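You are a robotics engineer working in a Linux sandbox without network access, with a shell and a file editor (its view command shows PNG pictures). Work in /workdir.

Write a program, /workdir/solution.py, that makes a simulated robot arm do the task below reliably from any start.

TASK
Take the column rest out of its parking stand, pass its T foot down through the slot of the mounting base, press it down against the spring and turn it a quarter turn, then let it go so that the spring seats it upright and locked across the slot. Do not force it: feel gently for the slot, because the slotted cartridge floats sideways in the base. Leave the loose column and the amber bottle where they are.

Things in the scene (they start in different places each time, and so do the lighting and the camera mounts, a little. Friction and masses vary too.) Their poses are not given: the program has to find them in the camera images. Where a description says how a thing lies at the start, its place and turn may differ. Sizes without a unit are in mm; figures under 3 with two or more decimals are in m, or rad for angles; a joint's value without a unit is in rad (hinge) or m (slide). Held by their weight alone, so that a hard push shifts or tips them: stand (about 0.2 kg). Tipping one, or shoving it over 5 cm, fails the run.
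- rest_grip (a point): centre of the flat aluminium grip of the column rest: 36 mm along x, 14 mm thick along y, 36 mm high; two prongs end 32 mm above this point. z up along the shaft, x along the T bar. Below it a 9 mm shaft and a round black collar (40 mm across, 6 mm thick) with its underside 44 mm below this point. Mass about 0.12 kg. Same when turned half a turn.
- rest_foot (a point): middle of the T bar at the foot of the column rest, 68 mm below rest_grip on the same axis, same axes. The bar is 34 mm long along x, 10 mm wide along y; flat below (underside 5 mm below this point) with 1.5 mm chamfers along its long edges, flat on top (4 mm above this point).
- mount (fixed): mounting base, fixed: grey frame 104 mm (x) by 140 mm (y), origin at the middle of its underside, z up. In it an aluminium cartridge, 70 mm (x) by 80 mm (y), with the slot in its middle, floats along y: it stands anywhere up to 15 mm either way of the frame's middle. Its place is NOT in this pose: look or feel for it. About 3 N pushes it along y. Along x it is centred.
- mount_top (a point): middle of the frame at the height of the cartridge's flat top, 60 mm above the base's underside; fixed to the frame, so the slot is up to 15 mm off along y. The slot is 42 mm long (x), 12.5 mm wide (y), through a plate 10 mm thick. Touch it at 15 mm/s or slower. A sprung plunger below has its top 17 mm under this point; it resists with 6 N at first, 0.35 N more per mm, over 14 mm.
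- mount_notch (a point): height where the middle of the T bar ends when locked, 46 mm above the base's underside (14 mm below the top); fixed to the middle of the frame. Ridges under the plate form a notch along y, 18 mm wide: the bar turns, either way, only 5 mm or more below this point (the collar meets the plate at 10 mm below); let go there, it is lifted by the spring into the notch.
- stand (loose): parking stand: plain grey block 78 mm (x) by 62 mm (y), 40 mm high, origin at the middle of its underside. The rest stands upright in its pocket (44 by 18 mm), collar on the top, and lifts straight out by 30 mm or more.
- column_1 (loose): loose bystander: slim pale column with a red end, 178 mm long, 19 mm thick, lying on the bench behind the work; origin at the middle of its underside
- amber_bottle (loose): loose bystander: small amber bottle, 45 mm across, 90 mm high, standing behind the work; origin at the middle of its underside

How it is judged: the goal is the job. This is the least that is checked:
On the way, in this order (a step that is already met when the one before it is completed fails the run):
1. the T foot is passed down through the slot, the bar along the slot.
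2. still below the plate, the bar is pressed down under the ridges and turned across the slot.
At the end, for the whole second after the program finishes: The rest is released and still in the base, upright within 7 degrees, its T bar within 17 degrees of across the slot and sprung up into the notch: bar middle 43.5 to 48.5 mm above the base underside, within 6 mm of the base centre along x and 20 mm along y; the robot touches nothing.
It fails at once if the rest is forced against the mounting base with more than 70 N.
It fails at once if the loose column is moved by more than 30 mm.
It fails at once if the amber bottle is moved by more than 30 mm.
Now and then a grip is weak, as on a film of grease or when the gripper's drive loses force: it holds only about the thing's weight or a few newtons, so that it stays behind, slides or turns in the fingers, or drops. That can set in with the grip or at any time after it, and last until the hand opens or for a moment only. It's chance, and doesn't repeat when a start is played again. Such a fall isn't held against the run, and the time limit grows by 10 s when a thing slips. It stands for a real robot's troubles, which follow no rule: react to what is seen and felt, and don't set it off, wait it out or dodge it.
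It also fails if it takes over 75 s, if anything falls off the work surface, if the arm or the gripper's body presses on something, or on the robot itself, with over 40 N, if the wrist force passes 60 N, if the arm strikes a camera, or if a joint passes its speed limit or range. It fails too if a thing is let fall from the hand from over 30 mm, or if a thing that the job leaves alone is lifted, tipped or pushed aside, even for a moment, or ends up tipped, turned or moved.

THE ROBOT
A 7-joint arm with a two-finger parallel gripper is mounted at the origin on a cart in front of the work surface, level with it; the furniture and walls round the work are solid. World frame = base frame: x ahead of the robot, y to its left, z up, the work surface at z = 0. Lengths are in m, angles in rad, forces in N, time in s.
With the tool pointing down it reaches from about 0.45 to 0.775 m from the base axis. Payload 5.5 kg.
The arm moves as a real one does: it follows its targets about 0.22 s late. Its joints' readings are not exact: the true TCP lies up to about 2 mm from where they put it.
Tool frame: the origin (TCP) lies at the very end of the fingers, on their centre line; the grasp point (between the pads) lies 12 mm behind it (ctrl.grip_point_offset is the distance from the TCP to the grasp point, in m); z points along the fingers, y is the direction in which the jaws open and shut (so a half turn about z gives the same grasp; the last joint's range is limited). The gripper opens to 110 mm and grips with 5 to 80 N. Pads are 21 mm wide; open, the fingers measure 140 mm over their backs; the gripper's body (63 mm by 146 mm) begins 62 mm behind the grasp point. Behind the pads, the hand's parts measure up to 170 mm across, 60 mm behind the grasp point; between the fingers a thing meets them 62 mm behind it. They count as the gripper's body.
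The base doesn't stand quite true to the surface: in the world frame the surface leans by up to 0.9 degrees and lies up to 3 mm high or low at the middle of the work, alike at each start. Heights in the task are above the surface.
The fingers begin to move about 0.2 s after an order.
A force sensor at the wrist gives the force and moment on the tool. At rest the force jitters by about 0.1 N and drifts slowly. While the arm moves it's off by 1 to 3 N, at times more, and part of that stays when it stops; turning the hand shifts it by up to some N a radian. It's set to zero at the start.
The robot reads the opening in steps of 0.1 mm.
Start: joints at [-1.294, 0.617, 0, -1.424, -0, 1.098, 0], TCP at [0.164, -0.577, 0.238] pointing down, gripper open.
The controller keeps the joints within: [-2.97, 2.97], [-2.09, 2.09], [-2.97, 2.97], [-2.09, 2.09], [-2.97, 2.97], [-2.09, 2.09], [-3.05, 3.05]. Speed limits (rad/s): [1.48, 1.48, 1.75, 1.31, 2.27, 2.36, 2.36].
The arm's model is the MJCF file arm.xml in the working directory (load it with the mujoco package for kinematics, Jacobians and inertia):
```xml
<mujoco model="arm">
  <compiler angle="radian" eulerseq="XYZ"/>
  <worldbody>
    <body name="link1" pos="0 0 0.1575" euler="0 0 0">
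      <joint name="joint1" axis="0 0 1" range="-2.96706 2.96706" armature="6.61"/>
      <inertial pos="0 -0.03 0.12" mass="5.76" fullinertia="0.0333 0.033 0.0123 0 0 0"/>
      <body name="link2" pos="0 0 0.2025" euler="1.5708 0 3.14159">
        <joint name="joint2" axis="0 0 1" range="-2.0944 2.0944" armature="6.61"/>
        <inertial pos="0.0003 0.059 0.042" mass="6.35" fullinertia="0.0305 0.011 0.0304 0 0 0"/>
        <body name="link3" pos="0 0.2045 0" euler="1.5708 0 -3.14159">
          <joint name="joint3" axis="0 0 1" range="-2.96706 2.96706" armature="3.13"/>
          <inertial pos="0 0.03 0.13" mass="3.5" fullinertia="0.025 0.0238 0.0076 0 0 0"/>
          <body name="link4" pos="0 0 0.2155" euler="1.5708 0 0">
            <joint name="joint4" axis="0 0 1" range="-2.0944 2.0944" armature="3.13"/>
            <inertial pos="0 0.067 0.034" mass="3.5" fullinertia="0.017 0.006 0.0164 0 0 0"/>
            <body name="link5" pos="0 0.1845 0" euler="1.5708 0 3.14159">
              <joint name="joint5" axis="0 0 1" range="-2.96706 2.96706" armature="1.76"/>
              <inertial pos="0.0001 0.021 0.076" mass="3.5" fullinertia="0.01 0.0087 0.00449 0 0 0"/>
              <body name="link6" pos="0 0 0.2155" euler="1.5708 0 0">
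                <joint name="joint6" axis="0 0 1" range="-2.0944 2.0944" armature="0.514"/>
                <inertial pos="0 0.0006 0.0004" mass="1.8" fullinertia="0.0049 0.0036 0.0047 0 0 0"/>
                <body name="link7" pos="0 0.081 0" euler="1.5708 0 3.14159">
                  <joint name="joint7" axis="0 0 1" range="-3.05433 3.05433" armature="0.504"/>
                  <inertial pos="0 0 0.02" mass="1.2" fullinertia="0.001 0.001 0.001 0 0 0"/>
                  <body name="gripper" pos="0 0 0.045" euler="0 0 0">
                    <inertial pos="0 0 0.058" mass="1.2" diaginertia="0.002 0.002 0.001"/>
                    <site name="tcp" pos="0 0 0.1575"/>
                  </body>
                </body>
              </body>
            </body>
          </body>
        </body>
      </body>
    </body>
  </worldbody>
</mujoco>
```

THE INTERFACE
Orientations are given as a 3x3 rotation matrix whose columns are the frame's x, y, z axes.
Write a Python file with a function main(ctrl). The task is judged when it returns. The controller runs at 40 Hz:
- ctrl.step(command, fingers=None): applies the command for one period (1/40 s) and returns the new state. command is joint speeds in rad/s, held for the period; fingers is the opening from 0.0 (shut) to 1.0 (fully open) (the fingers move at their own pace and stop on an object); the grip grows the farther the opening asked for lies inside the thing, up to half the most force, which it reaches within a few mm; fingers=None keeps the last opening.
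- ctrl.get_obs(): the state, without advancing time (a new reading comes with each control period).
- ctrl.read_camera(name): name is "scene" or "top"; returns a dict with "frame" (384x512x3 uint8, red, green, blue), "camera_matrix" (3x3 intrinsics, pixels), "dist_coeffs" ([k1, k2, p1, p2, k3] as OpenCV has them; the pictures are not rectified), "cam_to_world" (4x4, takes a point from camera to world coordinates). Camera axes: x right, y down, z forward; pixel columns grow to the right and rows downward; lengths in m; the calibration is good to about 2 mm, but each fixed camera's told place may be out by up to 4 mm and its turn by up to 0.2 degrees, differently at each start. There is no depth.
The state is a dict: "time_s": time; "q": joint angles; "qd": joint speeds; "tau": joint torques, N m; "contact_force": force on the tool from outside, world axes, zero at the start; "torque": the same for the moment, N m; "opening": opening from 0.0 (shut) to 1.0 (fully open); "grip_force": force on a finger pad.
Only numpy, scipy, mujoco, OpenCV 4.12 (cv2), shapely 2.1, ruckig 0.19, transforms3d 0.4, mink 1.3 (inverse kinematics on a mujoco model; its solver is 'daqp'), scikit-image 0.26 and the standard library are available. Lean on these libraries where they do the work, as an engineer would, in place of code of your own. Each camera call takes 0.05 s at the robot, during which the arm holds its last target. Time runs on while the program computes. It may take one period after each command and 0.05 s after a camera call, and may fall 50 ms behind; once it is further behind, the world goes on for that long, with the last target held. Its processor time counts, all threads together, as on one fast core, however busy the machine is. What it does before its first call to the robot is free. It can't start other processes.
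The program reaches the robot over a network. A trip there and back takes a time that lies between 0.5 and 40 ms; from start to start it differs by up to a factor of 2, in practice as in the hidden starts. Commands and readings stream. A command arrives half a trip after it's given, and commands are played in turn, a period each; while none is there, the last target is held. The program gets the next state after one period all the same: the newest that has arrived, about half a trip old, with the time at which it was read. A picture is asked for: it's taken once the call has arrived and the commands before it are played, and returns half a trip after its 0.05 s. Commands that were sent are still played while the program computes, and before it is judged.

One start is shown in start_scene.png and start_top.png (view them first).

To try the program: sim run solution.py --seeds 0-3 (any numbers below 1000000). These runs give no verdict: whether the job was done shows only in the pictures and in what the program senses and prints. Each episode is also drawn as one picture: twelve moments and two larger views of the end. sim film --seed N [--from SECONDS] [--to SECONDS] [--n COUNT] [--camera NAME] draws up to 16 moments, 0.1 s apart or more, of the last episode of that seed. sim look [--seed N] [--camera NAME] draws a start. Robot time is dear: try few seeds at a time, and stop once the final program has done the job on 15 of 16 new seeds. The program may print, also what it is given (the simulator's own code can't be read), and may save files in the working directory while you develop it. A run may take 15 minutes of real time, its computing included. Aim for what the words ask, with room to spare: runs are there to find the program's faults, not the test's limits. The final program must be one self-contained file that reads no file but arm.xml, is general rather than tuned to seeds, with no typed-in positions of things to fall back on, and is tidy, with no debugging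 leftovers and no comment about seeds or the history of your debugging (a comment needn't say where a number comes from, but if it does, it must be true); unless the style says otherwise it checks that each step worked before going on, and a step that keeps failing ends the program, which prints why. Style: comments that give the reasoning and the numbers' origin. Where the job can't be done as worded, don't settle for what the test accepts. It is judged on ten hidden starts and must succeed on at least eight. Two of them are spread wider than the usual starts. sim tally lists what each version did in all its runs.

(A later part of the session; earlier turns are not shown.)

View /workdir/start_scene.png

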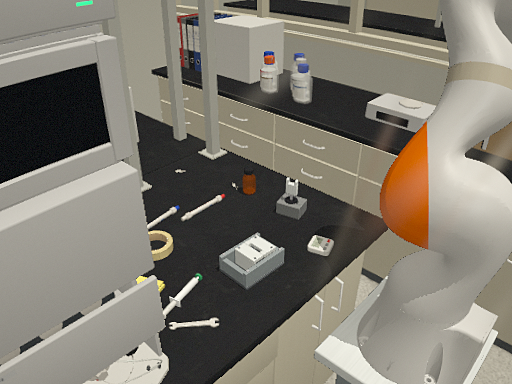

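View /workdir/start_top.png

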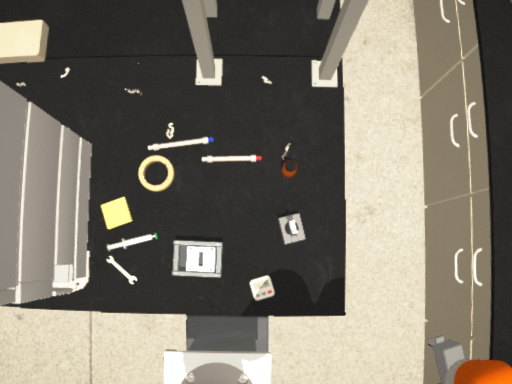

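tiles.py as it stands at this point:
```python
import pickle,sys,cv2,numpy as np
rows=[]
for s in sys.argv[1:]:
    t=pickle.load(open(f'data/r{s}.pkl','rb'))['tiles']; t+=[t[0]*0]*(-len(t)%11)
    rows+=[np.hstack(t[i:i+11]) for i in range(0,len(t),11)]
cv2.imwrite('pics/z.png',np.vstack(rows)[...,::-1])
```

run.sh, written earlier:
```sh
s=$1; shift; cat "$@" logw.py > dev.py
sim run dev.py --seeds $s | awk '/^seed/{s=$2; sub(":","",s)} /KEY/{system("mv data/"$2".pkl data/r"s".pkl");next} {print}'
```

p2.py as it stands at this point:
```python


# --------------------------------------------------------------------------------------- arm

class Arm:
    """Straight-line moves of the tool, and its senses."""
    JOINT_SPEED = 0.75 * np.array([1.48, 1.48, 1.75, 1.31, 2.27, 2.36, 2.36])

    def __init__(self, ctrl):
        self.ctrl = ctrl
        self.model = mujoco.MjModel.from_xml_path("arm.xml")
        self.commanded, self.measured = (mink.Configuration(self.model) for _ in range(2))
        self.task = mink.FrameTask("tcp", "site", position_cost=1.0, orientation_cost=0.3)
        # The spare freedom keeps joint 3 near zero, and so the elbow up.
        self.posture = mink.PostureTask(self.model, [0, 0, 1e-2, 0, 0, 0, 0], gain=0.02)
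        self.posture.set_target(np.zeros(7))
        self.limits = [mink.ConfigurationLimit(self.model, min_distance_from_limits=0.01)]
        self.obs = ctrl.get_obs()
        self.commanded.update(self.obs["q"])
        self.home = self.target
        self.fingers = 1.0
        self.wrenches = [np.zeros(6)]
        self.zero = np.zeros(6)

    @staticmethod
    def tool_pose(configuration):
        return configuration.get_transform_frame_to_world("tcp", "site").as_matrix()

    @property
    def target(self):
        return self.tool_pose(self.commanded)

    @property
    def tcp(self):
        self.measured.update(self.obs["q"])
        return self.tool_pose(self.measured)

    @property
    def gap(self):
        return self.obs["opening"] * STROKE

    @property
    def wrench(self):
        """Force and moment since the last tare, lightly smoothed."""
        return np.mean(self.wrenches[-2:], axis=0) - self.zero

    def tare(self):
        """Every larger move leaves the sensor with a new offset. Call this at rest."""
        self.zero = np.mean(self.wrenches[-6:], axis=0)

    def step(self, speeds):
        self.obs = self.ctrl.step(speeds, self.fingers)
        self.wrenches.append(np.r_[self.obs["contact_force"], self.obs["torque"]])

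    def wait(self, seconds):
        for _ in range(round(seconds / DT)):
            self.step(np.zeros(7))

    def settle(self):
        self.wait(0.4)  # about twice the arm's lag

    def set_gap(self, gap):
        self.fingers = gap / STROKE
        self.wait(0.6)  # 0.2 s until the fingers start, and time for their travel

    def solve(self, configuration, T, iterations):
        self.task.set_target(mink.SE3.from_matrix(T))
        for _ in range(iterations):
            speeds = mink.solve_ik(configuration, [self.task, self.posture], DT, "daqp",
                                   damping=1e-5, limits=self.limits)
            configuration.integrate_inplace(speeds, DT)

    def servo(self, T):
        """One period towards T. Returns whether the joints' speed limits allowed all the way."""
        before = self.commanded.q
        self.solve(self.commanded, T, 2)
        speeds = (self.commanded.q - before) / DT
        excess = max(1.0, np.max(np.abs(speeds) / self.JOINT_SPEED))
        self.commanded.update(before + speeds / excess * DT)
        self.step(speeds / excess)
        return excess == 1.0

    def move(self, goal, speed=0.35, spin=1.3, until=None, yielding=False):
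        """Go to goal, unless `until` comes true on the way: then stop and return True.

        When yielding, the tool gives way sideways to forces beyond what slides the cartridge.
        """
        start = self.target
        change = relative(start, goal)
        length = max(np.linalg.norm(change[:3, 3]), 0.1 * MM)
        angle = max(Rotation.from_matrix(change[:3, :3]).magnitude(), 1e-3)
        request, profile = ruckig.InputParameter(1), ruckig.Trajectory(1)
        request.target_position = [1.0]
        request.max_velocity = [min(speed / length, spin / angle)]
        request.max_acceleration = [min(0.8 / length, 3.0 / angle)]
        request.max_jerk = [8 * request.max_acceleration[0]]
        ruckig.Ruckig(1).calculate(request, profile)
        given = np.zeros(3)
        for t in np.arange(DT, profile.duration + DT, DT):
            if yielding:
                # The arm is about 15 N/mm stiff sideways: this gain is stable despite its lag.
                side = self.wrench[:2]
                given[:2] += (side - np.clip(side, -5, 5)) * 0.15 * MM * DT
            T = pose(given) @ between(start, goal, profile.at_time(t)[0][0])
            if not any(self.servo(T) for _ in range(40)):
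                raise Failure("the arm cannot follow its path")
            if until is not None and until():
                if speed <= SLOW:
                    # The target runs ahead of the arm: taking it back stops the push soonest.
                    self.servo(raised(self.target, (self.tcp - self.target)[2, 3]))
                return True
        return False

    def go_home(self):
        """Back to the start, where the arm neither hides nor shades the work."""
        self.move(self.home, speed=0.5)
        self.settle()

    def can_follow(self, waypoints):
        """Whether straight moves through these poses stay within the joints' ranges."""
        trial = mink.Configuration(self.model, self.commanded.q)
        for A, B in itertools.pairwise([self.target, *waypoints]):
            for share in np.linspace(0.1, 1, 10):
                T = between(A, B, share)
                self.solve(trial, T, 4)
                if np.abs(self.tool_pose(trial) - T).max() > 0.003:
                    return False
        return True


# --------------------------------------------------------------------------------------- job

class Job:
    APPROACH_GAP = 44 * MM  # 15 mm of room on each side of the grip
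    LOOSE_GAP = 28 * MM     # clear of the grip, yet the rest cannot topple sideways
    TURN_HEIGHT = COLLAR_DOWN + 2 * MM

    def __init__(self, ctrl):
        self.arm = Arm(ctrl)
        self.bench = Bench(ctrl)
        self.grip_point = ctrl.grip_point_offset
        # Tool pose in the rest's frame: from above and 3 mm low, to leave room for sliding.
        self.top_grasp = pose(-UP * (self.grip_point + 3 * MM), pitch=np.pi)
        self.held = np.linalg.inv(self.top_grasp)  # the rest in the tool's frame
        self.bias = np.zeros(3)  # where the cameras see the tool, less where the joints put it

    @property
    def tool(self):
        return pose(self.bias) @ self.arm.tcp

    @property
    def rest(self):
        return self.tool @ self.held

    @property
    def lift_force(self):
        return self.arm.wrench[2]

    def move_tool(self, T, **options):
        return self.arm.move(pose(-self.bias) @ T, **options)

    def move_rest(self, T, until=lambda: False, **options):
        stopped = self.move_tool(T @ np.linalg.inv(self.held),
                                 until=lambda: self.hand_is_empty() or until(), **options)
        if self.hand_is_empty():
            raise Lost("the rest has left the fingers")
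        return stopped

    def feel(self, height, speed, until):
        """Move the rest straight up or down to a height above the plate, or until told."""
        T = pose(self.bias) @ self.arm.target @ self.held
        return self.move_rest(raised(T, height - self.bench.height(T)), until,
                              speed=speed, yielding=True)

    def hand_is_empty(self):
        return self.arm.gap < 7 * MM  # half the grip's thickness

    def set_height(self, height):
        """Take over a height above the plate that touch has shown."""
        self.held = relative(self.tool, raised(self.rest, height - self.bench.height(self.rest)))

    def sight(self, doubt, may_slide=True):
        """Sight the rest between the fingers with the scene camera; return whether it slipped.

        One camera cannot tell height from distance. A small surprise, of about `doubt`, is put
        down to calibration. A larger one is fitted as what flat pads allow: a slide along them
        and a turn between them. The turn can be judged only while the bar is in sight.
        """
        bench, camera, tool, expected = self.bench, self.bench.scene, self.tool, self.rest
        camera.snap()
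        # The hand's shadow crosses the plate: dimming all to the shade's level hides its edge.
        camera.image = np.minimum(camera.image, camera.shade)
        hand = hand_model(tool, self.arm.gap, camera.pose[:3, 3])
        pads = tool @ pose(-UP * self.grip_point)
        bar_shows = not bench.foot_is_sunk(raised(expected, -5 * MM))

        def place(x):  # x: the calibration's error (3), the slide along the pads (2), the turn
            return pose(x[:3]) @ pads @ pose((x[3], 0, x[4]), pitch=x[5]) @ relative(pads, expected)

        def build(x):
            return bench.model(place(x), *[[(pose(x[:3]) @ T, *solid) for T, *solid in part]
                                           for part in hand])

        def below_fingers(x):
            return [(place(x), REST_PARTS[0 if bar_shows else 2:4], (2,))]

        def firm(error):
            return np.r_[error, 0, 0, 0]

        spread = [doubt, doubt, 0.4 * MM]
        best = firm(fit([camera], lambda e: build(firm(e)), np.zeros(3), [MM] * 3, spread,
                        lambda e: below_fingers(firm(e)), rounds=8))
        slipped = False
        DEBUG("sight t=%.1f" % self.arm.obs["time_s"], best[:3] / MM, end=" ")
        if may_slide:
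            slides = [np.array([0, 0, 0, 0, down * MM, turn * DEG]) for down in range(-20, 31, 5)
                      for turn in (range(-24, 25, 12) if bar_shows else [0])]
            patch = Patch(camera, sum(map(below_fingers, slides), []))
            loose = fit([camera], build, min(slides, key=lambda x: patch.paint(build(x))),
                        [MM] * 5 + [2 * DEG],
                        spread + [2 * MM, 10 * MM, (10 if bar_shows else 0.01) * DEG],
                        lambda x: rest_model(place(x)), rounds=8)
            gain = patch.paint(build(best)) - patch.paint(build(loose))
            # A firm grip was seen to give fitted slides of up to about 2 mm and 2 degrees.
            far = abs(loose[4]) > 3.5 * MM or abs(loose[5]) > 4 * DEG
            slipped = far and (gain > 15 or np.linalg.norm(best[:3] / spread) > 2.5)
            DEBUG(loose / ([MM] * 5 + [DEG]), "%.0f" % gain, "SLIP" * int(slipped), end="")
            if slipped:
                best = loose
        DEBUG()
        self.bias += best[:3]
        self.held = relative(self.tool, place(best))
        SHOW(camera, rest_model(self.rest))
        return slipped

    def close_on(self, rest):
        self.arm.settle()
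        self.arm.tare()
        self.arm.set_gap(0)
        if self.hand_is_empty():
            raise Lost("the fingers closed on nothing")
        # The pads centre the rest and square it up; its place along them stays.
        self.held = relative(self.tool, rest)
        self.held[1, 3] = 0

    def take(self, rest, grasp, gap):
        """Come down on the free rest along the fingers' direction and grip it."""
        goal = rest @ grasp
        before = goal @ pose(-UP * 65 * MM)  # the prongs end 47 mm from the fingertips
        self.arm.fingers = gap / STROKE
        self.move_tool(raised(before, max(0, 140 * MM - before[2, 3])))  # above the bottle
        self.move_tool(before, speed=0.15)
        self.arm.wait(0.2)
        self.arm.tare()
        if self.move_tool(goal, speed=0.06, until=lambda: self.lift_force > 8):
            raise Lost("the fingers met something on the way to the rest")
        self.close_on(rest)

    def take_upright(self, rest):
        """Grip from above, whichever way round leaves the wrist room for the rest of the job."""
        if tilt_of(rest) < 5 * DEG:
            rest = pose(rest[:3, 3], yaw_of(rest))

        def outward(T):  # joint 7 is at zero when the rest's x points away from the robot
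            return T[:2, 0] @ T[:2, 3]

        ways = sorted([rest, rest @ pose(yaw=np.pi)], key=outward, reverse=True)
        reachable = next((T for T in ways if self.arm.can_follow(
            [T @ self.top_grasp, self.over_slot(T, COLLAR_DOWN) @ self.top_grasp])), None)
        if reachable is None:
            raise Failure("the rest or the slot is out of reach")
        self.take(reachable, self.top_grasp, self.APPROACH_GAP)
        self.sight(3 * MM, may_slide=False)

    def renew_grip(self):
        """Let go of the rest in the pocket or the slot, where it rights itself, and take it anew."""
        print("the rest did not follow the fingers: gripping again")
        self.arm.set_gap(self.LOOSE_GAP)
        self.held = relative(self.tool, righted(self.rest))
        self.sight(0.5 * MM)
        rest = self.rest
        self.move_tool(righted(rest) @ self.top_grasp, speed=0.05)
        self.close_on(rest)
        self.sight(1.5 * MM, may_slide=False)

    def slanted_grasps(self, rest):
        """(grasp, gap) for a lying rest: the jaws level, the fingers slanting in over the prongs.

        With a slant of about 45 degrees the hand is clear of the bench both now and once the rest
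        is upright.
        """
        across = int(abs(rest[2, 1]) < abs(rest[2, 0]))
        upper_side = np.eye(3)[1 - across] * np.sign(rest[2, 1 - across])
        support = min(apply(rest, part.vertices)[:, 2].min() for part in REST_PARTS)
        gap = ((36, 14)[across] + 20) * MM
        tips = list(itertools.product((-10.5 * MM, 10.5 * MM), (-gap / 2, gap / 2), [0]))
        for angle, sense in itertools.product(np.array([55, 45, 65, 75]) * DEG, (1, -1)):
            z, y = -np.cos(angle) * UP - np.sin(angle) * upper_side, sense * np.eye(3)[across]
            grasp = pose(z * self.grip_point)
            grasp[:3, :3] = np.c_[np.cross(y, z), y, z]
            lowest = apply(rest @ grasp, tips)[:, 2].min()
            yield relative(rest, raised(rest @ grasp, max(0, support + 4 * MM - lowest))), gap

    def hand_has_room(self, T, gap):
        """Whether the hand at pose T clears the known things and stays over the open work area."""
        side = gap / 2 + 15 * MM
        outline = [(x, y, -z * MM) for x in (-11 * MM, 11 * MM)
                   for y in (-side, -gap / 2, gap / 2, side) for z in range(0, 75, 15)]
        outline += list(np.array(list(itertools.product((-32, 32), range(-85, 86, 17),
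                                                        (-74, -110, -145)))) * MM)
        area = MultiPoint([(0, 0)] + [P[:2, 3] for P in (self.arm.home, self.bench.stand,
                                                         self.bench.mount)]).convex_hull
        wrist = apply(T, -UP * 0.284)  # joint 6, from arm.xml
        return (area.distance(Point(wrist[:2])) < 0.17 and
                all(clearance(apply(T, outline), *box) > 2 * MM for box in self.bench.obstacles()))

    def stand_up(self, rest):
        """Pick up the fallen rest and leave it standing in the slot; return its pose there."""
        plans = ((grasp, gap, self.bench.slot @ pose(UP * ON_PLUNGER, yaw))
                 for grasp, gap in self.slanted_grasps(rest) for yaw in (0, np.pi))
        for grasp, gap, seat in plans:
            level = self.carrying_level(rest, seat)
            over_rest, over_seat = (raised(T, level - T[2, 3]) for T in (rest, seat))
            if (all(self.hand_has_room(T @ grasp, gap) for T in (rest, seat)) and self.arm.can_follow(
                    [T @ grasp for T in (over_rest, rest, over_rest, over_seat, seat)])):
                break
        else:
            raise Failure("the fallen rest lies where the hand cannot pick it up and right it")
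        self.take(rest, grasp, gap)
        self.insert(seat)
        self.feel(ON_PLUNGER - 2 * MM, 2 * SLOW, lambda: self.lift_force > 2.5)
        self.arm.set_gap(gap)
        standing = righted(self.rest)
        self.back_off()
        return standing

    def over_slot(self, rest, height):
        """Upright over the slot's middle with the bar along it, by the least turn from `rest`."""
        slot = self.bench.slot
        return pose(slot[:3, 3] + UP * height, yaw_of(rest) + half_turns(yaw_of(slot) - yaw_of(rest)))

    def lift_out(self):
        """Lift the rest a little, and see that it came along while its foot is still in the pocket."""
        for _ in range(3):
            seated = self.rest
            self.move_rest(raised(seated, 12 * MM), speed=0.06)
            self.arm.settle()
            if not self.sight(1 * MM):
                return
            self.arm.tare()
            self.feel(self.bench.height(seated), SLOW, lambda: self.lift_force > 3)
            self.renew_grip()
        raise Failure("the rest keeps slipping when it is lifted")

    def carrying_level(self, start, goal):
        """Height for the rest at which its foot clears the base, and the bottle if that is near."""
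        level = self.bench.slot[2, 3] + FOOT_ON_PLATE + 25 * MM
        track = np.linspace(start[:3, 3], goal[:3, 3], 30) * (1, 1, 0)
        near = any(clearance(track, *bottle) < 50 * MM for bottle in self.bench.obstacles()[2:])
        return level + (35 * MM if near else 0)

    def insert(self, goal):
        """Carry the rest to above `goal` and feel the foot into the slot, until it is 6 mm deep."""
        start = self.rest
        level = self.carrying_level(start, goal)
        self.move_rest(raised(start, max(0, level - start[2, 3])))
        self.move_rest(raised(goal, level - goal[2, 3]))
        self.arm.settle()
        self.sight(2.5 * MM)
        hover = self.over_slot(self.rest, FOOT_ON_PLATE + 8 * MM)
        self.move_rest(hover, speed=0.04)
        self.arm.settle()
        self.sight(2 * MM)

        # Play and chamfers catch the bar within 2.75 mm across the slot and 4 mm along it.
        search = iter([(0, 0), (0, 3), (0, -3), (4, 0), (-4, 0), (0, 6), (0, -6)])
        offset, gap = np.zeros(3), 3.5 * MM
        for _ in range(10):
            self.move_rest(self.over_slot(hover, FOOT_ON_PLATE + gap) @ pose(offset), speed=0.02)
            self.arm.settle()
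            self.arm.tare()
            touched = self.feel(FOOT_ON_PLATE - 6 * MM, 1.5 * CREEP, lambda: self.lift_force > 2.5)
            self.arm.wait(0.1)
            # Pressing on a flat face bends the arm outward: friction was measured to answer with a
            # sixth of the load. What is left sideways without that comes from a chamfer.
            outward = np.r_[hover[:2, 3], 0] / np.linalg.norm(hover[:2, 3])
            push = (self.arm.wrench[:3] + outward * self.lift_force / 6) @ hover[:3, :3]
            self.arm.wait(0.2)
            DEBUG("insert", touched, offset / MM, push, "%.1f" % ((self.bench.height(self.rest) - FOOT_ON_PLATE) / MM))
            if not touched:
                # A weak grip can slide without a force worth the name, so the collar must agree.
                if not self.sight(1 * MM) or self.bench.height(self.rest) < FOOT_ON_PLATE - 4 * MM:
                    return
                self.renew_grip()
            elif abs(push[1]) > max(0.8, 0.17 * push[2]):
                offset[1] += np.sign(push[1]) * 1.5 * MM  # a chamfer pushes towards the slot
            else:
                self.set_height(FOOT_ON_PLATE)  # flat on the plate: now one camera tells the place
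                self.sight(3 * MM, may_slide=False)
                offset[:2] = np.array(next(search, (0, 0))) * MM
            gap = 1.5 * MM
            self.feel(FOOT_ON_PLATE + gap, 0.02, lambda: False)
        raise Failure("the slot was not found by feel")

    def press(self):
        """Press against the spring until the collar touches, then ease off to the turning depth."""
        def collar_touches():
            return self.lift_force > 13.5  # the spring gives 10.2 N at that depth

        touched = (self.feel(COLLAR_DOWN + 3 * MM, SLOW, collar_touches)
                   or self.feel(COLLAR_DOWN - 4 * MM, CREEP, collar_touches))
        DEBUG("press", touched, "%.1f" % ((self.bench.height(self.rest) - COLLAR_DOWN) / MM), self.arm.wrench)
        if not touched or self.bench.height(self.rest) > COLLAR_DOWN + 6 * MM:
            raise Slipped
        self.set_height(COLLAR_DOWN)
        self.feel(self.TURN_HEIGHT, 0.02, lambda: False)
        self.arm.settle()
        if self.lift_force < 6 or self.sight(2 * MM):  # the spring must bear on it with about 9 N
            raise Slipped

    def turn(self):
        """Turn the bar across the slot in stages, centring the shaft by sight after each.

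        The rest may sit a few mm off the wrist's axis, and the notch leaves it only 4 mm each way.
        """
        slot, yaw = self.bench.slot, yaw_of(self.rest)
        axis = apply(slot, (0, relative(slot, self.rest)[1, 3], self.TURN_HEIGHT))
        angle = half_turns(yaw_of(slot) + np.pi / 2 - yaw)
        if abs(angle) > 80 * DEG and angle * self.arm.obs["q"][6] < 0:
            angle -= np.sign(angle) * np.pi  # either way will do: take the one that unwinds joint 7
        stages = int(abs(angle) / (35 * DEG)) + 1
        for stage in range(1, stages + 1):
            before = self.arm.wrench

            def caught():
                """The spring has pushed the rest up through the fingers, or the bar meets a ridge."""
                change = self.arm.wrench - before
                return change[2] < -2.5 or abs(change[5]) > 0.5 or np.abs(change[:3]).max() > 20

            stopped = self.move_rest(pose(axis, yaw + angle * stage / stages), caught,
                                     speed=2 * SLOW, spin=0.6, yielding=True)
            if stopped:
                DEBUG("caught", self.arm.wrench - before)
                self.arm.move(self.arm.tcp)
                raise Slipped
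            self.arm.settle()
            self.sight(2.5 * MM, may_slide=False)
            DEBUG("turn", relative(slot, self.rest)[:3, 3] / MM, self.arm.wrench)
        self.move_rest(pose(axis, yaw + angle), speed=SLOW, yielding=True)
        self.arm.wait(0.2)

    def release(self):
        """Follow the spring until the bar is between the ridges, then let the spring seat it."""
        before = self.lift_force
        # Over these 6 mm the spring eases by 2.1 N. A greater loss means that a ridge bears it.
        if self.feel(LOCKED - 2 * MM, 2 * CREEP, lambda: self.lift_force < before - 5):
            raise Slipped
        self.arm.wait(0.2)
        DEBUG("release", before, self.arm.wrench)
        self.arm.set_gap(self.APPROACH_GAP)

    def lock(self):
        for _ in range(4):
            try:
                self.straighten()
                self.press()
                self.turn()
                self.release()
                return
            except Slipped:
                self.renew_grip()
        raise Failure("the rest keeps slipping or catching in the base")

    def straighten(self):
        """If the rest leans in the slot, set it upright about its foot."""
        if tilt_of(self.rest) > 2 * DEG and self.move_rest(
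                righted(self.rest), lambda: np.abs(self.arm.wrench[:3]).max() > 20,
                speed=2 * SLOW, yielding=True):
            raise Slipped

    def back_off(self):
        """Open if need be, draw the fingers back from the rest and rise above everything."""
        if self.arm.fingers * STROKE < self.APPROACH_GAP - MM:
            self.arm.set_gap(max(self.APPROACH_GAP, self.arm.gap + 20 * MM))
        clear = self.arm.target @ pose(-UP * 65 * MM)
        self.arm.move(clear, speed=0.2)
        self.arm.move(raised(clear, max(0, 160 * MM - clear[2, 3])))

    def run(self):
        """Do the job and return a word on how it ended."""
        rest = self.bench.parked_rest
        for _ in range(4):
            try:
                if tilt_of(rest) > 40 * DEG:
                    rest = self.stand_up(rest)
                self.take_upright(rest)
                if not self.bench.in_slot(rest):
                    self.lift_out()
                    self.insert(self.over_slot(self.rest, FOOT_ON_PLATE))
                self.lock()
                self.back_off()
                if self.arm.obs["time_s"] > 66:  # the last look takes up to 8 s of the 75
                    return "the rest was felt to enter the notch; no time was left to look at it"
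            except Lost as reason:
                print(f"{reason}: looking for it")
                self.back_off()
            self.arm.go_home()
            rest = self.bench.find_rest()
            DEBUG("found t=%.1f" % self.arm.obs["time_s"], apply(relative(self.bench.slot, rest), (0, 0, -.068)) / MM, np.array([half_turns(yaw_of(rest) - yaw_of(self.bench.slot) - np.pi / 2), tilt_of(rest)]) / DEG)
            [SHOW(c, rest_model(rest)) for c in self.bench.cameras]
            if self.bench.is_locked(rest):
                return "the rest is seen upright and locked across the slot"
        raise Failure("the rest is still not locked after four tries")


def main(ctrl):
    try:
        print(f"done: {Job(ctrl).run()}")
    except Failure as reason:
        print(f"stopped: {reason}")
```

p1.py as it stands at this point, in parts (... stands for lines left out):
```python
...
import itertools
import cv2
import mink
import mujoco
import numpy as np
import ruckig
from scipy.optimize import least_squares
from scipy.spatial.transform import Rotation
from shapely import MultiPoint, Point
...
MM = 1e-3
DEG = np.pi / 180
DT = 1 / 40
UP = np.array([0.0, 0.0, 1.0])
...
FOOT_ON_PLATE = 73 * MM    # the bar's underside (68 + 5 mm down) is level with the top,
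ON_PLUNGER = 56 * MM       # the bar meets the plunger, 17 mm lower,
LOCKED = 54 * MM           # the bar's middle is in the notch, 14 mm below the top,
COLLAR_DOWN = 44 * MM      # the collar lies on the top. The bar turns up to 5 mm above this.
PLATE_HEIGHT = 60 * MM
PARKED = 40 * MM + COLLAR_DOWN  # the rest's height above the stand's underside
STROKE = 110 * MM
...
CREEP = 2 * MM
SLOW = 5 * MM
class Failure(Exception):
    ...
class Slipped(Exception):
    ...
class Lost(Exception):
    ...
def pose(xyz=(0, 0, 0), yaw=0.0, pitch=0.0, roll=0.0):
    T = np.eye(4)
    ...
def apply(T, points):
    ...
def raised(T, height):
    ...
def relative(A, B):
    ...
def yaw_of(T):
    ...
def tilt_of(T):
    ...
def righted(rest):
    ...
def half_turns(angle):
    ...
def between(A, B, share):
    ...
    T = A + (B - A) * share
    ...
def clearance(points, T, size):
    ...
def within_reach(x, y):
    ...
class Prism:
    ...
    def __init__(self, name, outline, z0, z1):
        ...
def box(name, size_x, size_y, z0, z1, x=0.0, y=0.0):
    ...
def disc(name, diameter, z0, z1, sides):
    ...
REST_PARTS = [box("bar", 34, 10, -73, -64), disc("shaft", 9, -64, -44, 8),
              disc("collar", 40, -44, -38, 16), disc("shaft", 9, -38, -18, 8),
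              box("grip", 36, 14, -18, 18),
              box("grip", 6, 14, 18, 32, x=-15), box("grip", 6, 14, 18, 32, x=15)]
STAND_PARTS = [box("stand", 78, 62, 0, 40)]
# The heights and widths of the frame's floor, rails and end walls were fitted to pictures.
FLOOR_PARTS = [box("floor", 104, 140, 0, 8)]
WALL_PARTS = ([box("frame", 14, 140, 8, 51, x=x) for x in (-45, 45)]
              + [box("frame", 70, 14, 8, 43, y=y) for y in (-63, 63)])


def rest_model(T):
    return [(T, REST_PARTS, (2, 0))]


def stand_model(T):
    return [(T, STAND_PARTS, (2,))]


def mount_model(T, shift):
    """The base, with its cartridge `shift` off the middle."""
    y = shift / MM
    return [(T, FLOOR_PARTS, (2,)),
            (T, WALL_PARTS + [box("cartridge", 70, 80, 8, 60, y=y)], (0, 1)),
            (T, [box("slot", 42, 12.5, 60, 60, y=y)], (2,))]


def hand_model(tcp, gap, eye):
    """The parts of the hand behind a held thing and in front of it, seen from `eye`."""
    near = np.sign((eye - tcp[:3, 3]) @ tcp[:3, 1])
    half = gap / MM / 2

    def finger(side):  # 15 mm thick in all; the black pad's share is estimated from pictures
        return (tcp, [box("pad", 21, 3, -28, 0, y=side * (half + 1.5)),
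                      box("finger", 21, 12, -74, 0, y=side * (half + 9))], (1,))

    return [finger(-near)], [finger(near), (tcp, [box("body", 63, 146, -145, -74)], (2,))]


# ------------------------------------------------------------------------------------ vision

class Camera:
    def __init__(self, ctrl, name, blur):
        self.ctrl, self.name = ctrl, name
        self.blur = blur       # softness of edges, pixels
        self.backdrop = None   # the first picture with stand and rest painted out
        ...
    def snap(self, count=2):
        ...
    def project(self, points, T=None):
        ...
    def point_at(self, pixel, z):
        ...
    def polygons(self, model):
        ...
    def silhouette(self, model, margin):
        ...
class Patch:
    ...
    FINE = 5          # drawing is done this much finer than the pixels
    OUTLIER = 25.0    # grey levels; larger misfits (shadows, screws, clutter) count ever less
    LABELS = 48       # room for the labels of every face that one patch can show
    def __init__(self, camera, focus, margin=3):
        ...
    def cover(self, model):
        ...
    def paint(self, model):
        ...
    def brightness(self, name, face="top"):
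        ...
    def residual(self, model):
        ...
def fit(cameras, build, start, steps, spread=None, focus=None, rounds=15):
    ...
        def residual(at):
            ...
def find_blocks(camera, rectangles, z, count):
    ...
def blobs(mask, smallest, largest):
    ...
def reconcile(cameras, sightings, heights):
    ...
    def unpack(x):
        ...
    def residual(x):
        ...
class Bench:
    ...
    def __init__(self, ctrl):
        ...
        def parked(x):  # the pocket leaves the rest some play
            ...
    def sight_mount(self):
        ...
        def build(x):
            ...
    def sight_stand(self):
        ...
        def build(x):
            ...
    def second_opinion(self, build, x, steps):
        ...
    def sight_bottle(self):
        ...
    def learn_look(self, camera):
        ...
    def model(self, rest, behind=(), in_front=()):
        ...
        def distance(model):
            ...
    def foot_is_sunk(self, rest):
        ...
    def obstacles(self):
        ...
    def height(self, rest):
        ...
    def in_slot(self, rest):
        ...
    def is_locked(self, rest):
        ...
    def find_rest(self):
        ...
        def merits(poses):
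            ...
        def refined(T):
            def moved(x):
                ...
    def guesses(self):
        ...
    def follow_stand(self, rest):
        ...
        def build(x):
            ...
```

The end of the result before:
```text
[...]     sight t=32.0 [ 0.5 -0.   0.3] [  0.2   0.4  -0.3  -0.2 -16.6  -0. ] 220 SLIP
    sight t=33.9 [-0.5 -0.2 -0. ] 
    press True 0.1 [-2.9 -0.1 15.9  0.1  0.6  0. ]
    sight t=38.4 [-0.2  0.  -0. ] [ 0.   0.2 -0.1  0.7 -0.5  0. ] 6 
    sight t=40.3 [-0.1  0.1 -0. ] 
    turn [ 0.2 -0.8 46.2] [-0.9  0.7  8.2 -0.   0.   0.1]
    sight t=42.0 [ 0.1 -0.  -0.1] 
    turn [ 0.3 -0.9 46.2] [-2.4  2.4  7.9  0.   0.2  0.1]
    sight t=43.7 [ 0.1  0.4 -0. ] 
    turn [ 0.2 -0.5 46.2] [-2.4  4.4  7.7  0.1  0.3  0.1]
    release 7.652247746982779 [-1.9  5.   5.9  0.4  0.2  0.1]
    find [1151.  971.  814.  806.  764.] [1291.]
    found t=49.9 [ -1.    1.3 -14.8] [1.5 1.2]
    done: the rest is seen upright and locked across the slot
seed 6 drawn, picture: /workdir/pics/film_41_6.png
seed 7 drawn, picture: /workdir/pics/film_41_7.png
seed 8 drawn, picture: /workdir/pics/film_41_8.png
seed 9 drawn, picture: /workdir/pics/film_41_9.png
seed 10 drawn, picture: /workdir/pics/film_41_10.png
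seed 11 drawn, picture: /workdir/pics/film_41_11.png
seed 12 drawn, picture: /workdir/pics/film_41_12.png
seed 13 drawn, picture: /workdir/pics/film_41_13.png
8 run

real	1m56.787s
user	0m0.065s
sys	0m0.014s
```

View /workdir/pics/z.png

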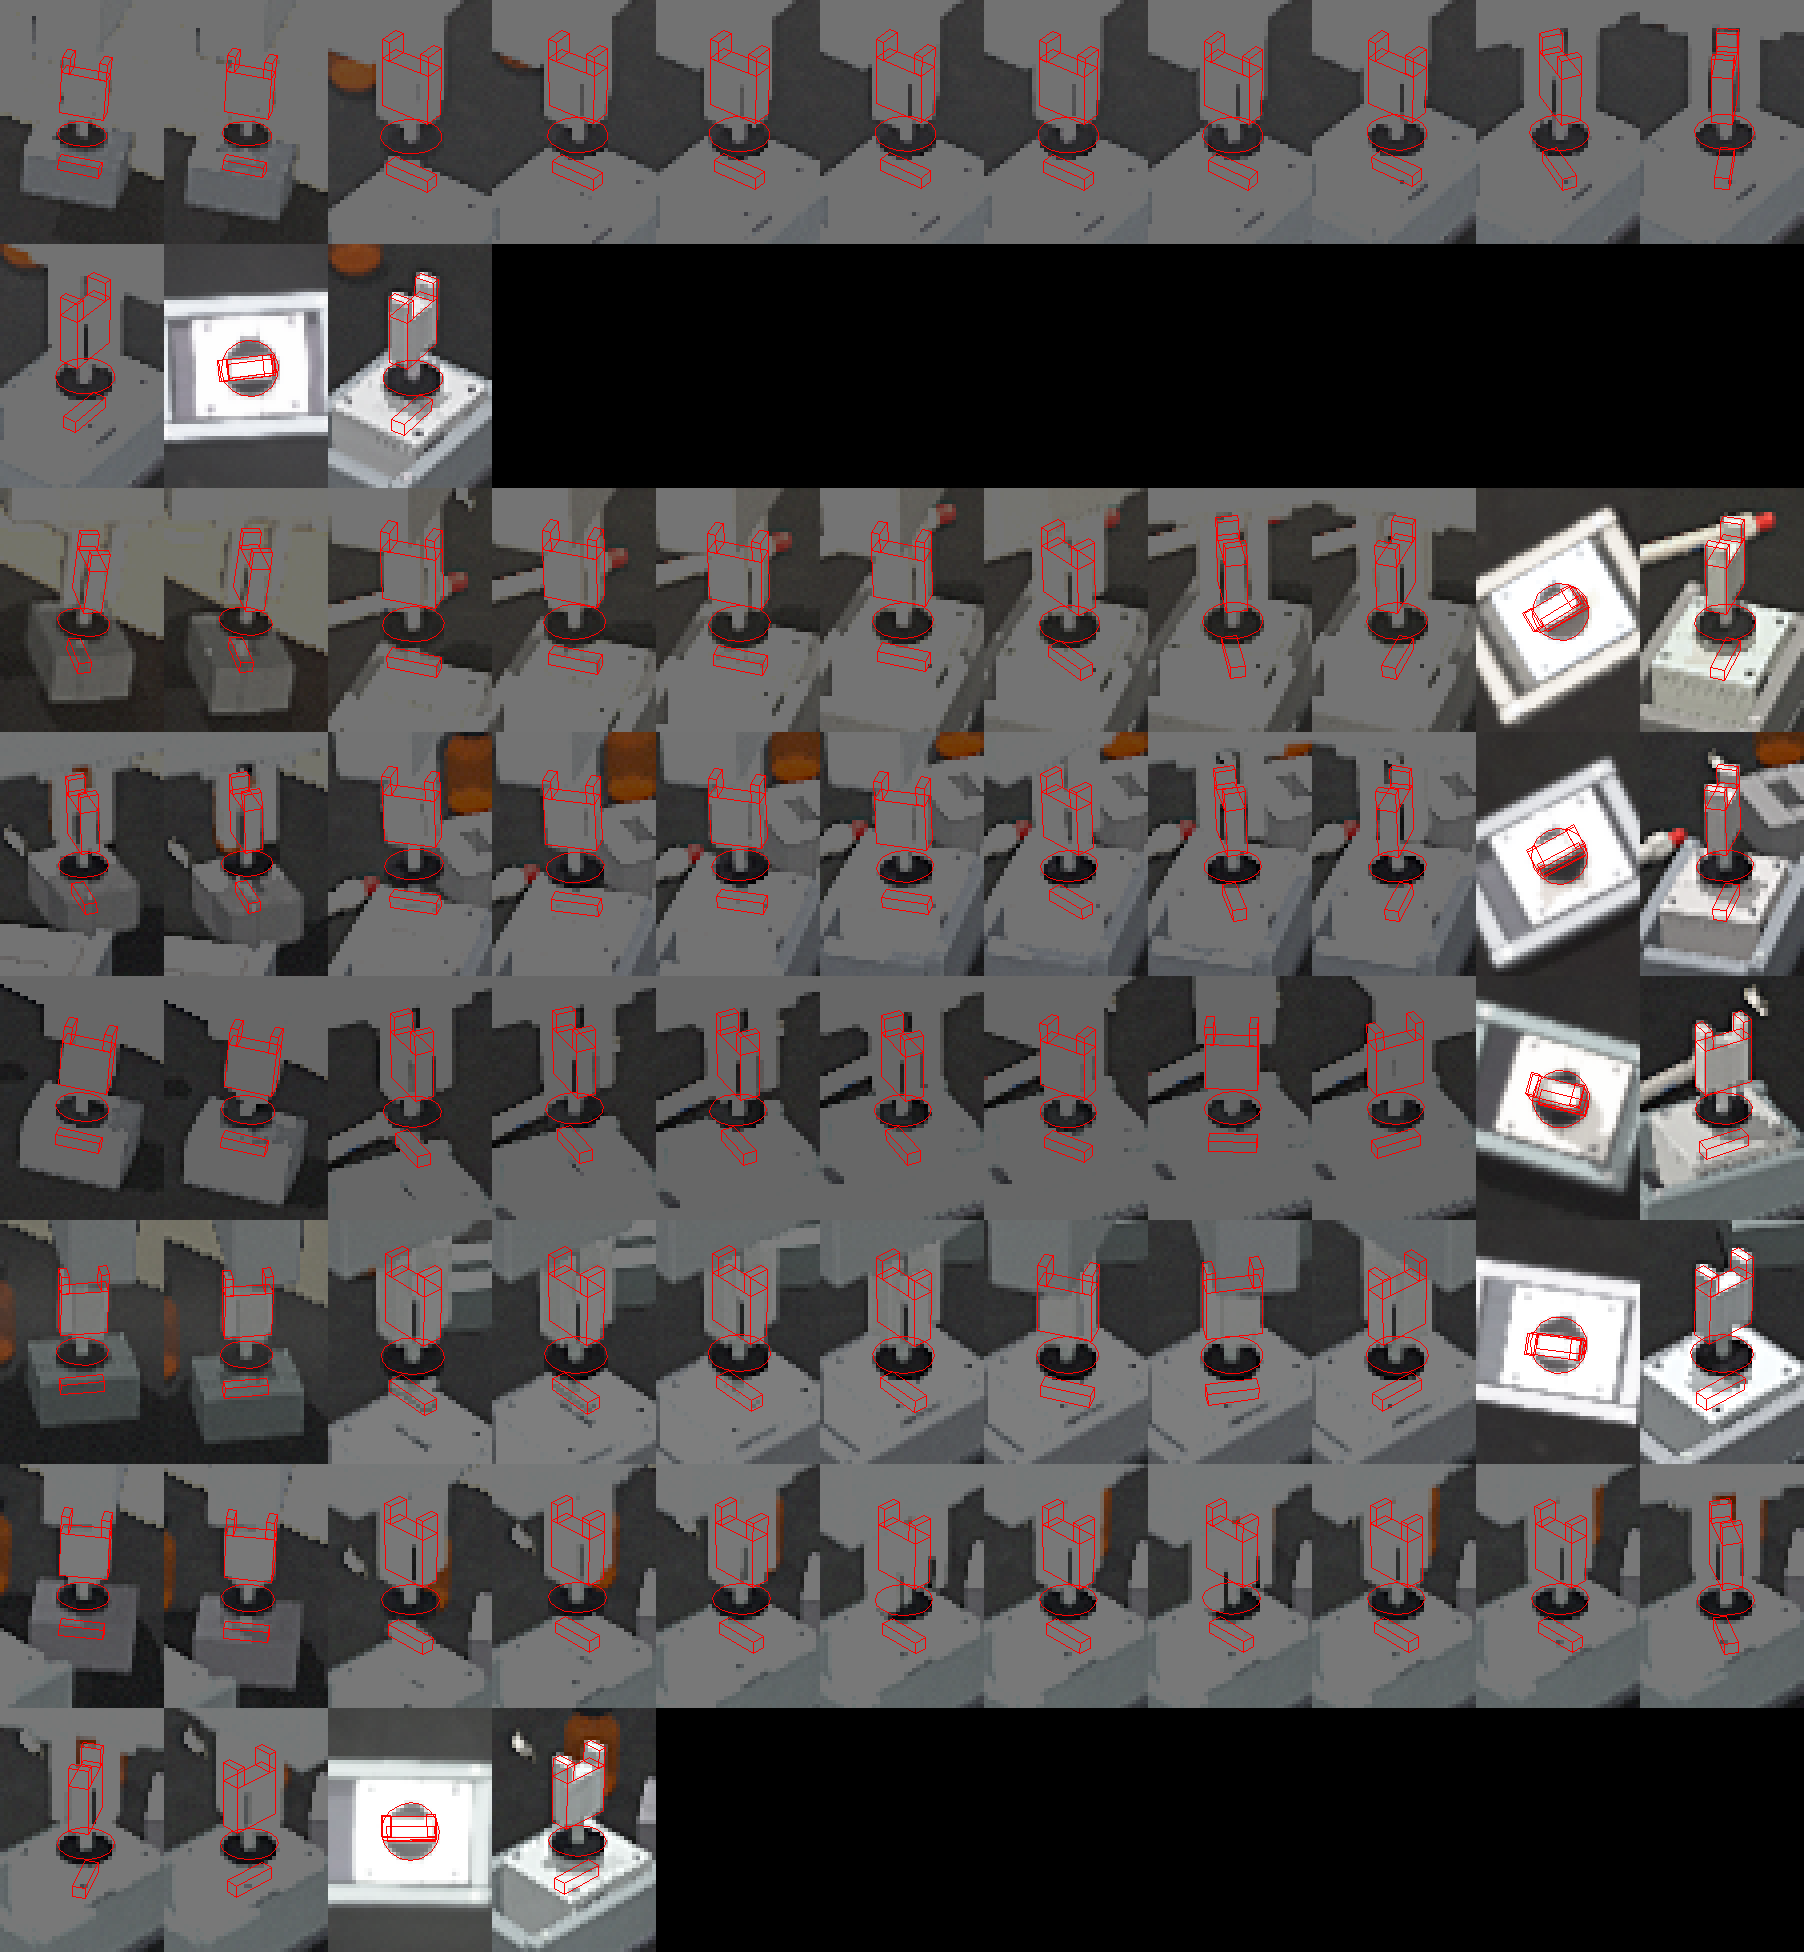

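```bash
cd /workdir; cat > ed.py <<'E'
class F:
    def __init__(f,p): f.p=p; f.s=open(p).read()
    def rep(f,a,b):
        assert f.s.count(a)==1,a
        f.s=f.s.replace(a,b); open(f.p,'w').write(f.s)
    def span(f,a,b,new):
        i=f.s.index(a); f.s=f.s[:i]+new+f.s[f.s.index(b,i):]; open(f.p,'w').write(f.s)
E
python - <<'E'
from ed import F
f=F('p2.py')
f.span("        def place(x):","    def close_on",'''        # The unknowns x: a shift of hand and rest together (0-2) and of the hand alone along the
        # pads (3, 4), both from calibration; the rest's slide along the pads (5, 6); its turn (7).
        steps = np.array([MM] * 7 + [2 * DEG])
        spread = np.array([doubt, doubt, 0.4 * MM, doubt, doubt, 2 * MM, 10 * MM, 10 * DEG])

        def place(x):
            return pose(x[:3]) @ pads @ pose((x[5], 0, x[6]), pitch=x[7]) @ relative(pads, expected)

        def hand_shift(x):
            return x[:3] + tool[:3, :3] @ (x[3], 0, x[4])

        def build(x):
            return bench.model(place(x), *hand_model(pose(hand_shift(x)) @ tool, gap, camera.pose))

        def visible(x):
            return [(place(x), REST_PARTS[0 if bar_shows else 2:5], (2,))]

        def fitted(start, free):
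            embed = np.eye(8)[:, free]
            return embed @ fit([camera], lambda y: build(embed @ y), start[free], steps[free],
                               spread[free], lambda y: visible(embed @ y), rounds=8)

        best = fitted(np.zeros(8), [0, 1, 2, 3, 4])
        slipped = False
        DEBUG("sight t=%.1f" % self.arm.obs["time_s"], best[:5] / MM, end=" ")
        if may_slide:
            slides = [np.r_[np.zeros(6), down * MM, turn * DEG] for down in range(-20, 31, 5)
                      for turn in (range(-24, 25, 12) if bar_shows else [0])]
            patch = Patch(camera, sum(map(visible, slides), []))
            loose = fitted(min(slides, key=lambda x: patch.paint(build(x))),
                           [0, 1, 2, 5, 6] + ([7] if bar_shows else []))
            # A firm grip was seen to give fitted slides of up to about 2 mm and 2.5 degrees.
            far = abs(loose[6]) > 3.5 * MM or abs(loose[7]) > 4 * DEG
            slipped = far and patch.paint(build(loose)) < patch.paint(build(best)) + 5
            DEBUG((loose / ([MM] * 7 + [DEG]))[[0, 1, 2, 5, 6, 7]], "%.0f" % (patch.paint(build(best)) - patch.paint(build(loose))), "SLIP" * int(slipped), end="")
            if slipped:
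                best = loose
        DEBUG()
        self.bias += hand_shift(best)
        self.held = relative(self.tool, place(best))
        SHOW(camera, rest_model(self.rest))
        return slipped

''')
f.rep("        hand = hand_model(tool, self.arm.gap, camera.pose[:3, 3])\n        pads = tool @ pose(-UP * self.grip_point)","        pads, gap = tool @ pose(-UP * self.grip_point), self.arm.gap")
f.rep("search = iter([(0, 0), (0, 3), (0, -3), (4, 0), (-4, 0), (0, 6), (0, -6)])\n        offset, gap = np.zeros(3), 3.5 * MM",
"search = iter([(0, 2.5), (0, -2.5), (4, 0), (-4, 0), (0, 5), (0, -5)])\n        offset, gap, side = np.zeros(3), 3.5 * MM, 0")
f.span("            elif abs(push[1])","            gap = 1.5",'''            elif abs(push[1]) > max(0.8, 0.17 * push[2]):
                offset[1] += np.sign(push[1]) * 1.5 * MM  # a chamfer pushes towards the slot
            elif abs(self.bench.height(self.rest) - FOOT_ON_PLATE) > 2.5 * MM:
                self.set_height(FOOT_ON_PLATE)  # the height was misjudged, and with it the place
                self.sight(3 * MM, may_slide=False)
            else:
                side = side or np.sign(push[1])  # even a faint push says where to try first
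                offset[:2] = np.array(next(search, (0, 0))) * side * MM
''')
f.rep('''        touched = (self.feel(COLLAR_DOWN + 3 * MM, SLOW, collar_touches)
                   or self.feel(COLLAR_DOWN - 4 * MM, CREEP, collar_touches))
''','''        touched = self.feel(COLLAR_DOWN + 3 * MM, SLOW, collar_touches)
        if not touched and self.lift_force > 4:  # with less, the grip has not moved the plunger
            touched = self.feel(COLLAR_DOWN - 4 * MM, CREEP, collar_touches)
''')
f.rep("    def lock(self):\n        for _ in range(4):",'    def lock(self):\n        """Press, turn and let go, starting over with a new grip whenever a step\'s check fails."""\n        for _ in range(5):')
f.rep("        for _ in range(3):\n            seated","        for _ in range(5):\n            seated")
f=F('p1.py')
f.span("def hand_model","# ------------------------------------------------------------------------------------ vision",'''def hand_model(tcp, gap, eye):
    """The parts of the hand behind a held thing and in front of it, seen from pose `eye`."""
    near = 1 if relative(tcp, eye)[1, 3] > 0 else -1
    far_finger, near_finger = ((tcp @ pose((0, side * gap / 2, 0)), FINGER_PARTS[side], (1,))
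                               for side in (-near, near))
    return [far_finger], [near_finger, (tcp, BODY_PARTS, (2,))]


''')
f.rep("\n\n\ndef rest_model",'''
# A finger is 15 mm thick in all; the black pad's thickness and length are estimated from pictures.
FINGER_PARTS = {side: [box("pad", 21, 3, -28, 0, y=side * 1.5),
                       box("finger", 21, 12, -74, 0, y=side * 9)] for side in (-1, 1)}
BODY_PARTS = [box("body", 63, 146, -145, -74)]


def rest_model''')
E
cat > drop.py <<'E'

_ins=Job.insert
def ins(self,goal):
    if getattr(self,'dropped',0): return _ins(self,goal)
    self.dropped=1; b=self.bench; r=np.random.default_rng(int(b.top.ctrl.read_camera('top')['cam_to_world'][0][3]*1e6))
    p=b.stand[:3,3]*.55+b.mount[:3,3]*.45; p[2]=.085
    self.move_rest(raised(self.rest,.06))
    T=pose(p,yaw_of(self.rest)+r.uniform(-1.5,1.5),0,r.choice([-1,1])*.15)
    self.move_rest(raised(T,.07)); self.move_rest(T); self.arm.set_gap(.1); self.arm.move(raised(self.arm.target,.03))
    raise Lost("TEST drop")
Job.insert=ins
E
time sh run.sh 3,8,10,17 p1.py p2.py dbg.py drop.py | grep -v "^    turn"; python tiles.py 3 8 10 17
```

View /workdir/pics/z.png

```text
seed 3: ran (17.35 s, 2.12 s of it while the program computed)
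  peaks (forces smoothed over 0.04 s; joint_speed as a share of its limit): {'wrist_N': 2.89, 'joint_speed': 0.71}
  printed:
    sight t=6.2 [ 0.5 -1.7  0.  -0.2 -0.4] 
    sight t=7.2 [ 0.4 -0.3  0.1  0.1 -0.1] [ 0.  -0.2  0.  -0.3 -0.8  0. ] 1 
    TEST drop: looking for it
    find [1433.  776.  708.  707.  543.] [1685.]
    found t=15.0 [ -40.2 -142.1  -33.4] [ 39.9 100. ]
    stopped: the fallen rest lies where the hand cannot pick it up and right it
seed 8: ran (16.05 s, 1.84 s of it while the program computed)
  peaks (forces smoothed over 0.04 s; joint_speed as a share of its limit): {'wrist_N': 2.38, 'joint_speed': 0.64}
  printed:
    sight t=5.8 [ 0.7 -0.7 -0.   0.6  0.5] 
    sight t=6.8 [-0.1 -0.   0.  -0.1 -0.1] [-0.  -0.   0.   0.2 -0.1  0. ] -0 
    TEST drop: looking for it
    find [1656. 1025.  891.  747.  695.] [2096.]
    found t=13.8 [-165.9 -201.5  -34. ] [-11.1 101.7]
    stopped: the fallen rest lies where the hand cannot pick it up and right it
seed 10: ran (16.45 s, 2.27 s of it while the program computed)
  peaks (forces smoothed over 0.04 s; joint_speed as a share of its limit): {'wrist_N': 2.82, 'joint_speed': 0.59}
  printed:
    sight t=5.8 [ 0.9  1.2 -0.1  2.  -0.2] 
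    sight t=6.8 [ 0.1  0.2 -0.   0.  -0.2] [ 0.1  0.   0.  -0.2  1.1  0. ] 0 
    TEST drop: looking for it
    find [617. 597. 586. 489. 423.] [728. 318. 524.]
    found t=13.8 [ -51.1 -237.3  -42.3] [-81.6 103.4]
    stopped: the fallen rest lies where the hand cannot pick it up and right it
seed 17: ran (17.26 s, 2.15 s of it while the program computed)
  peaks (forces smoothed over 0.04 s; joint_speed as a share of its limit): {'wrist_N': 2.72, 'joint_speed': 0.68}
  printed:
    sight t=6.2 [ 0.1  4.3 -0.1  1.6  0.3] 
    sight t=7.2 [-0.3  0.5 -0.2  0.  -0.2] [ 0.1 -0.2  0.  -0.3  3.1  0. ] 8 
    TEST drop: looking for it
    find [1482.  994.  899.  669.  657.] [1917.]
    found t=14.9 [  37.  -180.8  -34. ] [ 18.6 100.6]
    stopped: the fallen rest lies where the hand cannot pick it up and right it
seed 3 drawn, picture: /workdir/pics/film_45_3.png
seed 8 drawn, picture: /workdir/pics/film_45_8.png
seed 10 drawn, picture: /workdir/pics/film_45_10.png
seed 17 drawn, picture: /workdir/pics/film_45_17.png
4 run

real	0m24.688s
user	0m0.032s
sys	0m0.033s
```

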